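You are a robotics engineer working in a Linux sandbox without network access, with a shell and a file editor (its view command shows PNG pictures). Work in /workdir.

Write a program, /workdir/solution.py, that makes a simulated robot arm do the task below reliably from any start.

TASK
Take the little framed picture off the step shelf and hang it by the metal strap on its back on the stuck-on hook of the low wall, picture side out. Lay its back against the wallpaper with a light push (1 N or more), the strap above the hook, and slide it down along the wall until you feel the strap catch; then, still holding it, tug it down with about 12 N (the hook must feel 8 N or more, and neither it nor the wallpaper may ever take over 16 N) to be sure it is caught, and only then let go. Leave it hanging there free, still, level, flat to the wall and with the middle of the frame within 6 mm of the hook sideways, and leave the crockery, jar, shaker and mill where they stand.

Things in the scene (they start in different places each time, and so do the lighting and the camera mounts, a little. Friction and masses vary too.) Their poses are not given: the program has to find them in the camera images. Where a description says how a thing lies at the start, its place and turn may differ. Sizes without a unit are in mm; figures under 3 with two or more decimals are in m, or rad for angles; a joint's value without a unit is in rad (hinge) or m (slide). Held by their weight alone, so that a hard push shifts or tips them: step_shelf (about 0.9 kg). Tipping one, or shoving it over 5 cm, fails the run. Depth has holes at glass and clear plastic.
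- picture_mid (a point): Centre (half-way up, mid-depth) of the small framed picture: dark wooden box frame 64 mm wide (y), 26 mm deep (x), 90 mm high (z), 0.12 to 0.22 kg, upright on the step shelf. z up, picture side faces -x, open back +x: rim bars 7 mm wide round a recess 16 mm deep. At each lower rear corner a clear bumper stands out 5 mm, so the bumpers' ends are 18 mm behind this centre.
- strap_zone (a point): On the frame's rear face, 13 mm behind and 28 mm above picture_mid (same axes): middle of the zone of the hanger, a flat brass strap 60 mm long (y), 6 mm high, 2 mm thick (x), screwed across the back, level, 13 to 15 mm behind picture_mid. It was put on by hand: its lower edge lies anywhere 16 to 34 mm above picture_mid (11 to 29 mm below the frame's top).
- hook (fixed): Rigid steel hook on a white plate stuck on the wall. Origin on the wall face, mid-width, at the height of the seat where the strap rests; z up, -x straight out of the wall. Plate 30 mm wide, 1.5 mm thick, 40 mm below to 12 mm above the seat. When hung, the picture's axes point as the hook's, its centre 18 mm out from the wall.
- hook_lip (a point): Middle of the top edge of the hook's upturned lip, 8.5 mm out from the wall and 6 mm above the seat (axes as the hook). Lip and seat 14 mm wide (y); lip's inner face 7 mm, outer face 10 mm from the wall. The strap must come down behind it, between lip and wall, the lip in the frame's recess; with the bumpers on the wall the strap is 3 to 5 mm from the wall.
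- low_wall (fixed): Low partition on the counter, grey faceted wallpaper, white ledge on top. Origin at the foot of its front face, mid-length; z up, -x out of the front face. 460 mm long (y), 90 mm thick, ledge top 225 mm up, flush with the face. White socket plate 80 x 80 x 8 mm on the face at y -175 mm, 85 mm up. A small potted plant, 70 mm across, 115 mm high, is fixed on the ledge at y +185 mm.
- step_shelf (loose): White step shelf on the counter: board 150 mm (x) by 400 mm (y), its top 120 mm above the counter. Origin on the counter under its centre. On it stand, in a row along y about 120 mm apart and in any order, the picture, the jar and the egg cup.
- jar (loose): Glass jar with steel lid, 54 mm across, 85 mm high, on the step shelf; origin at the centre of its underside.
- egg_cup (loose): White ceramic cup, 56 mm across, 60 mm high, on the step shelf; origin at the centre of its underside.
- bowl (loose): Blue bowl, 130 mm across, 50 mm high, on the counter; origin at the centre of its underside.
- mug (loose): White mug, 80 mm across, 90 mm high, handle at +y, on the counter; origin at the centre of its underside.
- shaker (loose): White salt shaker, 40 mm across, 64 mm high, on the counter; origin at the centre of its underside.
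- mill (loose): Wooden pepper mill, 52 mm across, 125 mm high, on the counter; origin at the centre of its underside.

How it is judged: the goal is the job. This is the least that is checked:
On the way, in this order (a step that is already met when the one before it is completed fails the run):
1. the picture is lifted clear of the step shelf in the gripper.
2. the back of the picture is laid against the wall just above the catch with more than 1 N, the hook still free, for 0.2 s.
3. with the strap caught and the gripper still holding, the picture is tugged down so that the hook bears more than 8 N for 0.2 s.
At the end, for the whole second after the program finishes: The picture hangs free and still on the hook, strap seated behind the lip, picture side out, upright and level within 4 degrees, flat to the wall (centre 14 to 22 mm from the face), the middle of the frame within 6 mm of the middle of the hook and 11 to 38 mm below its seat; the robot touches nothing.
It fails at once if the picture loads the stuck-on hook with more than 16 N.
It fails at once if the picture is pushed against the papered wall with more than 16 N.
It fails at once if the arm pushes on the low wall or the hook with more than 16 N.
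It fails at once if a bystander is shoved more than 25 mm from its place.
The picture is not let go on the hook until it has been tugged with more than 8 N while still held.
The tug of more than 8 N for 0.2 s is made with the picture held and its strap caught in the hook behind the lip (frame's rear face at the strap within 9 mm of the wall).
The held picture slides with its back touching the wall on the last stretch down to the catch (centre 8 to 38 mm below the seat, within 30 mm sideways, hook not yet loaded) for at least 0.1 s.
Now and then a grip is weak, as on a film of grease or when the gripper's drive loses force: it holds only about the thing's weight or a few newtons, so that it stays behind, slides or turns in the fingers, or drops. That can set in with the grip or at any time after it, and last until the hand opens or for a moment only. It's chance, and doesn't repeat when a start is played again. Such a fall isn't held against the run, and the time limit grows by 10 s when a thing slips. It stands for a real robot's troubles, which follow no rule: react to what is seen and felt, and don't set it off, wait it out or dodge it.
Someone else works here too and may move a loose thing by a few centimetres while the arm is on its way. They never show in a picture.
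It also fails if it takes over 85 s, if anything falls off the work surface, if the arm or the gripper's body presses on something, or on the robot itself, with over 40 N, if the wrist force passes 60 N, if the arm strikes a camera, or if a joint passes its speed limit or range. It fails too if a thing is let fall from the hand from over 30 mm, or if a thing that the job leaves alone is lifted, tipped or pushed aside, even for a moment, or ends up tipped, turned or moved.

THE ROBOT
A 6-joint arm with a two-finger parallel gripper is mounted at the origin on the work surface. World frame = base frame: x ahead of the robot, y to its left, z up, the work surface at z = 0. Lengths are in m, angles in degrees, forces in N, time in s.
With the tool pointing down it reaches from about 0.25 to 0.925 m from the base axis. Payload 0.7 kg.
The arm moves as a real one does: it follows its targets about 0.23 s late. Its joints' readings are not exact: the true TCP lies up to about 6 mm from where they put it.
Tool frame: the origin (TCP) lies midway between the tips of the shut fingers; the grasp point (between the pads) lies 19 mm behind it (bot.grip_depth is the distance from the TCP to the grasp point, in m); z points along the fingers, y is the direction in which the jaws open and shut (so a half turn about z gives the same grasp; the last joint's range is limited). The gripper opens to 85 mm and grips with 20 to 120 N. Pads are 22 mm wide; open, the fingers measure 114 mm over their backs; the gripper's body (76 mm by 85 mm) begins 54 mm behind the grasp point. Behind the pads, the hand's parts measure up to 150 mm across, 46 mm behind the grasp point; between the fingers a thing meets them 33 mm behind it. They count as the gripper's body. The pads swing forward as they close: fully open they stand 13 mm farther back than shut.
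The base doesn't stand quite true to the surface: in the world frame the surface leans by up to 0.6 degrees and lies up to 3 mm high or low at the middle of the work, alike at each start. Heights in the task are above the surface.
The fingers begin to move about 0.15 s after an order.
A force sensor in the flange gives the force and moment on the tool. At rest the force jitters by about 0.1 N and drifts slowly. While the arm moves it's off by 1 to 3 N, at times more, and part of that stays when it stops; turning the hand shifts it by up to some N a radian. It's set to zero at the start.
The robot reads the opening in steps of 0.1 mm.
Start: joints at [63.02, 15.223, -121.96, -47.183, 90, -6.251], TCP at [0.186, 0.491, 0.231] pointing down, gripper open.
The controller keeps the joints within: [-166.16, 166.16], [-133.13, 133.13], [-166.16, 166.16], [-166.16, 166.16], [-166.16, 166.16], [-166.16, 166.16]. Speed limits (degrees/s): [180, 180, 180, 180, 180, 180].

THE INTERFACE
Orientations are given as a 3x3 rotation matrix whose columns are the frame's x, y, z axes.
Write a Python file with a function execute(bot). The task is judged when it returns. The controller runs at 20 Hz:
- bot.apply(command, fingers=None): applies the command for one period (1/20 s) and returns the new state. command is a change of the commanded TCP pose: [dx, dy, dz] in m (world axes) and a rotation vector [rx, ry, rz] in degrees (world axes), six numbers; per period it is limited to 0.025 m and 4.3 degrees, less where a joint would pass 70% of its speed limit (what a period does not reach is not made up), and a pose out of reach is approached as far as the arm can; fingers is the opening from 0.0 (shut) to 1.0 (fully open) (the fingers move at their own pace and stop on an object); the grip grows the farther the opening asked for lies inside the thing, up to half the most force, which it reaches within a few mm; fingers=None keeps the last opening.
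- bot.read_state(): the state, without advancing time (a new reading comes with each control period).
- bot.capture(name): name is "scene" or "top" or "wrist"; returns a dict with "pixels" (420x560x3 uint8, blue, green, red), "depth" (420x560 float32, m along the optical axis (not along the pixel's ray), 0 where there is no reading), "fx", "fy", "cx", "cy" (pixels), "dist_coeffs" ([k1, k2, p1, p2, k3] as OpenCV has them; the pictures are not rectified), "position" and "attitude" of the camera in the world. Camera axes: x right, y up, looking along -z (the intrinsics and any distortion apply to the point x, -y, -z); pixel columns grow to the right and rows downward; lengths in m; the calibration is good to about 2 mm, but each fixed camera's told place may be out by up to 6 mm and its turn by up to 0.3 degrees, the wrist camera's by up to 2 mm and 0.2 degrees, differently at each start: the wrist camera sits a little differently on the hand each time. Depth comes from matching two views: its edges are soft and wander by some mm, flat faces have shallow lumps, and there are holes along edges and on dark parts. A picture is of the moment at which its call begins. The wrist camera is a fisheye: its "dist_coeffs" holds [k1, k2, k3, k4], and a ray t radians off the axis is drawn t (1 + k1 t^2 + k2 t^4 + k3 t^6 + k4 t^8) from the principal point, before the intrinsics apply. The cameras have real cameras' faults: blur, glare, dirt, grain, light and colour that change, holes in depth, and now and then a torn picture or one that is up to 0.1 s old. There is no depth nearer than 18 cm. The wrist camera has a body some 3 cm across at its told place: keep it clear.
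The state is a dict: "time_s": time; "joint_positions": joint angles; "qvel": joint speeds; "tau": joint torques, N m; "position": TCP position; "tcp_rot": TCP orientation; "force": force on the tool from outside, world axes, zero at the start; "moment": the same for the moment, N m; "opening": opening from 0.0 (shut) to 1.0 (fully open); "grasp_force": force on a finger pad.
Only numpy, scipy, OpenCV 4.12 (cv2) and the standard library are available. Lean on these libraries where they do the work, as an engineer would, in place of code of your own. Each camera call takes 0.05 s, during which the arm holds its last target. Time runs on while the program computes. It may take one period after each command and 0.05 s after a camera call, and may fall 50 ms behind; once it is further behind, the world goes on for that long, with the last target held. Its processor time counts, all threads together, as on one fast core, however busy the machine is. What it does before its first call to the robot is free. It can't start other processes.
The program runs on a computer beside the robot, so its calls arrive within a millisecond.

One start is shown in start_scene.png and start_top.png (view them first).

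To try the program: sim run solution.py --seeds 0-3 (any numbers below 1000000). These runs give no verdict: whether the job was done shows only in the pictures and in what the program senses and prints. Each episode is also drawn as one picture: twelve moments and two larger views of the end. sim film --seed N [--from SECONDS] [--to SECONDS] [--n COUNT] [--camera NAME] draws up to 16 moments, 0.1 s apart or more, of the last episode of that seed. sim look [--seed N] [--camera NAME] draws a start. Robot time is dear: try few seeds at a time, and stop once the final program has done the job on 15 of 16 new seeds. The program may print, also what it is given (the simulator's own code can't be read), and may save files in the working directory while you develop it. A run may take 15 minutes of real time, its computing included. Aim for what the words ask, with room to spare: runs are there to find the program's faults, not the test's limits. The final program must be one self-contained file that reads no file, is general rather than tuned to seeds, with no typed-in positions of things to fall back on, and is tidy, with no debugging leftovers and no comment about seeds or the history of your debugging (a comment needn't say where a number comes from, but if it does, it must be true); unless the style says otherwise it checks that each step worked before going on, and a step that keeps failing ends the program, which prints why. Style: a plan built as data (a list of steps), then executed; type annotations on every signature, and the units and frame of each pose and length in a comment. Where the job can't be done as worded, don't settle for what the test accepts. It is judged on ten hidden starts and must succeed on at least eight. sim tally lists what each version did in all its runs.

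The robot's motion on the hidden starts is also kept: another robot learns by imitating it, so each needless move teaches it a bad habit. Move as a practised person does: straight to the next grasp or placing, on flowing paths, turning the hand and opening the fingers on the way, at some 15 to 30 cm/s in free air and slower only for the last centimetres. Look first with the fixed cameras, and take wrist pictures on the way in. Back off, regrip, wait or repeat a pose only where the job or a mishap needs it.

View /workdir/start_scene.png

View /workdir/start_top.png

```bash
cd /workdir; ls -la; sim --help; sim run --help; sim look --help; sim film --help; nproc; python3 -V; python3 -c "import scipy, numpy; print(scipy.__version__, numpy.__version__)"; pip list 2>/dev/null
```

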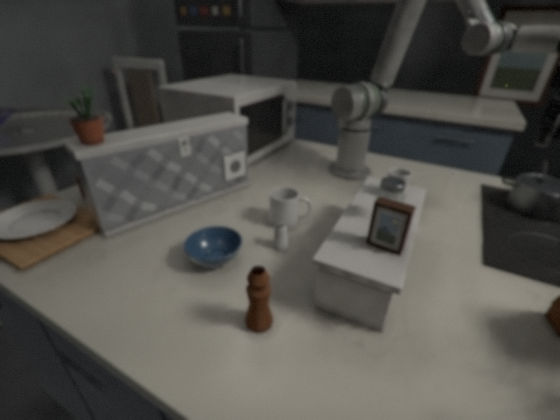

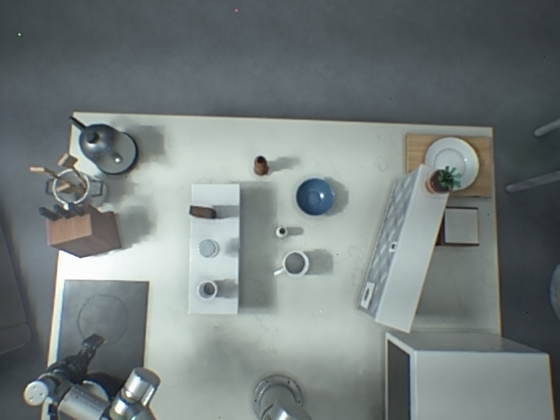

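```text
total 544
drwxr-xr-x  3 agent agent   4096 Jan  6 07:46 .
drwxr-xr-x 23 root  root    4096 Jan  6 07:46 ..
drwxr-xr-x  2 agent agent   4096 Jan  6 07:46 pics
-rw-r--r--  1 agent agent 272593 Jan  1  1970 start_scene.png
-rw-r--r--  1 agent agent 266636 Jan  1  1970 start_top.png
usage: sim [-h] {run,look,film,tally} ...

positional arguments:
  {run,look,film,tally}

options:
  -h, --help            show this help message and exit
usage: sim run [-h] [--seeds SEEDS] [--film] program

positional arguments:
  program

options:
  -h, --help     show this help message and exit
  --seeds SEEDS
  --film
usage: sim look [-h] [--seed SEED] [--camera CAMERA]

options:
  -h, --help       show this help message and exit
  --seed SEED
  --camera CAMERA
usage: sim film [-h] [--seed SEED] [--from START] [--to STOP] [--n N]
                [--camera CAMERA]

options:
  -h, --help       show this help message and exit
  --seed SEED
  --from START
  --to STOP
  --n N
  --camera CAMERA
4
Python 3.13.15
1.16.1 2.3.5
```

```bash
cd /workdir; mkdir -p d; cat > grab.py <<'E'
import pickle, os, numpy as np
def execute(bot):
    s=bot.read_state(); print(s, bot.grip_depth, [a for a in dir(bot) if not a.startswith('_')])
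    out={'state':s}
    for n in ['scene','top','wrist']:
        out[n]=[bot.capture(n) for _ in range(3)]
        c=out[n][0]; print(n,{k:v for k,v in c.items() if k not in('pixels','depth')})
    i=len([f for f in os.listdir('d') if f.startswith('g')])
    pickle.dump(out,open(f'd/g{i}_{os.getpid()}.pkl','wb'))
E
time sim run grab.py --seeds 0-0; ls d pics
```

```text
seed 0: ran (1.75 s)
  peaks (forces smoothed over 0.04 s; joint_speed as a share of its limit): {'wrist_N': 0.02, 'joint_speed': 0.0}
  printed:
    {'time_s': 0.0, 'joint_positions': array([  63.01956981,   15.25221646, -121.9858296 ,  -47.16183115,
             90.00040423,   -6.25192801]), 'qvel': array([ 0.02158896, -0.01359425, -0.03257862, -0.04658711, -0.02086837,
            0.00222496]), 'tau': array([-1.57425017e-01, -1.65987578e+01,  1.14045414e+01, -2.53616523e+00,
           -9.07389683e-03,  4.68130410e-03]), 'position': array([0.18568474, 0.49072829, 0.23079722]), 'tcp_rot': array([[ 3.53939744e-01,  9.35268029e-01, -6.09780988e-04],
           [ 9.35267294e-01, -3.53940237e-01, -1.18222295e-03],
           [-1.32152135e-03, -1.51872526e-04, -9.99999115e-01]]), 'force': array([0., 0., 0.]), 'moment': array([-7.46959113e-05, -1.05099534e-03,  6.35758009e-04]), 'grasp_force': 0.0, 'opening': 0.9998360655737705} 0.0187 ['PlanningError', 'apply', 'capture', 'grip_depth', 'read_state']
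    scene {'fx': 306.32000000000005, 'fy': 306.32000000000005, 'cx': 278.45000000000005, 'cy': 210.13, 'dist_coeffs': array([0., 0., 0., 0., 0.]), 'position': array([1.08796296, 0.27906255, 0.48466527]), 'attitude': array([[-0.45624431, -0.4697239 ,  0.75577813],
           [ 0.88972804, -0.25512312,  0.37854486],
           [ 0.01500491,  0.84514593,  0.534325  ]])}
    top {'fx': 372.89000000000004, 'fy': 372.89000000000004, 'cx': 279.5, 'cy': 209.5, 'dist_coeffs': array([-0.05,  0.06,  0.  ,  0.  ,  0.  ]), 'position': array([0.46102782, 0.0140524 , 1.27122318]), 'attitude': array([[-7.32501125e-03,  9.92551232e-01, -1.21607553e-01],
           [-9.99972669e-01, -7.39263729e-03, -1.04929314e-04],
           [-1.00314825e-03,  1.21603461e-01,  9.92578255e-01]])}
    wrist {'fx': 133.4375, 'fy': 133.17499999999998, 'cx': 280.375, 'cy': 207.44375, 'dist_coeffs': array([ 0.1013, -0.0175,  0.    ,  0.    ]), 'position': array([0.21005651, 0.55221652, 0.37180854]), 'attitude': array([[ 9.34934425e-01,  3.42396433e-01,  9.30715012e-02],
           [-3.54820180e-01,  9.02574803e-01,  2.43847012e-01],
           [-5.11644730e-04, -2.61004613e-01,  9.65337418e-01]])}
1 run
d:
g0_869.pkl

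pics:

real	0m10.149s
user	0m0.041s
sys	0m0.012s
```

```bash
cd /workdir; sed -i "s/print(s.*/pass/; s/; print(n.*//" grab.py; time sim run grab.py --seeds 1-7 | tail -3; ls d pics; cat > v.py <<'E'
import pickle,glob,cv2,numpy as np
fs=sorted(glob.glob('d/g*.pkl'))
D=[pickle.load(open(f,'rb')) for f in fs]
for n in ['scene','top']:
    ims=[d[n][0]['pixels'] for d in D]
    cv2.imwrite(f'pics/all_{n}.png',np.vstack([np.hstack(ims[i:i+3]) for i in (0,3)]+[np.hstack(ims[6:8]+[D[0]['wrist'][0]['pixels']])]))
def col(z,a,b):
    o=cv2.applyColorMap(np.clip((z-a)/(b-a)*255,0,255).astype(np.uint8),cv2.COLORMAP_TURBO); o[z==0]=0; return o
d=D[0]
cv2.imwrite('pics/dep.png',np.vstack([np.hstack([d[n][0]['pixels'] for n in ['scene','top','wrist']]),np.hstack([col(d['scene'][0]['depth'],.4,1.3),col(d['top'][0]['depth'],1,1.35),col(d['wrist'][0]['depth'],.1,.6)])]))
for d in D: print(d['scene'][0]['position'],d['top'][0]['position'],d['wrist'][0]['position'],d['state']['position'])
E
python3 v.py
```

```text
seed 7: ran (1.75 s)
  peaks (forces smoothed over 0.04 s; joint_speed as a share of its limit): {'wrist_N': 0.02, 'joint_speed': 0.0}
7 run
d:
g0_869.pkl
g1_1356.pkl
g2_1359.pkl
g3_1358.pkl
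g4_1357.pkl
g5_3517.pkl
g6_3514.pkl
g7_3520.pkl

pics:
[1.08796296 0.27906255 0.48466527] [0.46102782 0.0140524  1.27122318] [0.21005651 0.55221652 0.37180854] [0.18568474 0.49072829 0.23079722]
[1.10637417 0.26981756 0.47151075] [0.46823346 0.02470094 1.29846851] [0.21005426 0.55221752 0.37180916] [0.18567424 0.49072601 0.2307889 ]
[1.10653159 0.28665177 0.4693632 ] [0.45416523 0.04069555 1.29995814] [0.21004853 0.55221751 0.37180975] [0.18567573 0.4907286  0.23079114]
[1.10304418 0.29480831 0.47169368] [0.44539275 0.01191099 1.29414459] [0.21005408 0.55221833 0.37180949] [0.18567704 0.49072603 0.23078933]
[1.09082334 0.25550193 0.44775096] [0.44283499 0.02424141 1.29313478] [0.21005364 0.55221795 0.37180939] [0.18567887 0.49072675 0.23079044]
[1.08984106 0.27155465 0.47763538] [0.48140378 0.00955848 1.28482952] [0.21005424 0.55221799 0.37180937] [0.1856851  0.49072396 0.23079498]
[1.09428553 0.26617703 0.47194978] [0.45450936 0.03551643 1.28281662] [0.21005025 0.55221675 0.37180929] [0.18567736 0.49072931 0.23079585]
[1.07993888 0.26372382 0.44681191] [0.44177048 0.01543755 1.27587676] [0.21005285 0.55222051 0.37181044] [0.18568191 0.49072706 0.23079113]

real	0m26.380s
user	0m0.039s
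sys	0m0.015s
```

View /workdir/pics/all_scene.png

View /workdir/pics/all_top.png

View /workdir/pics/dep.png

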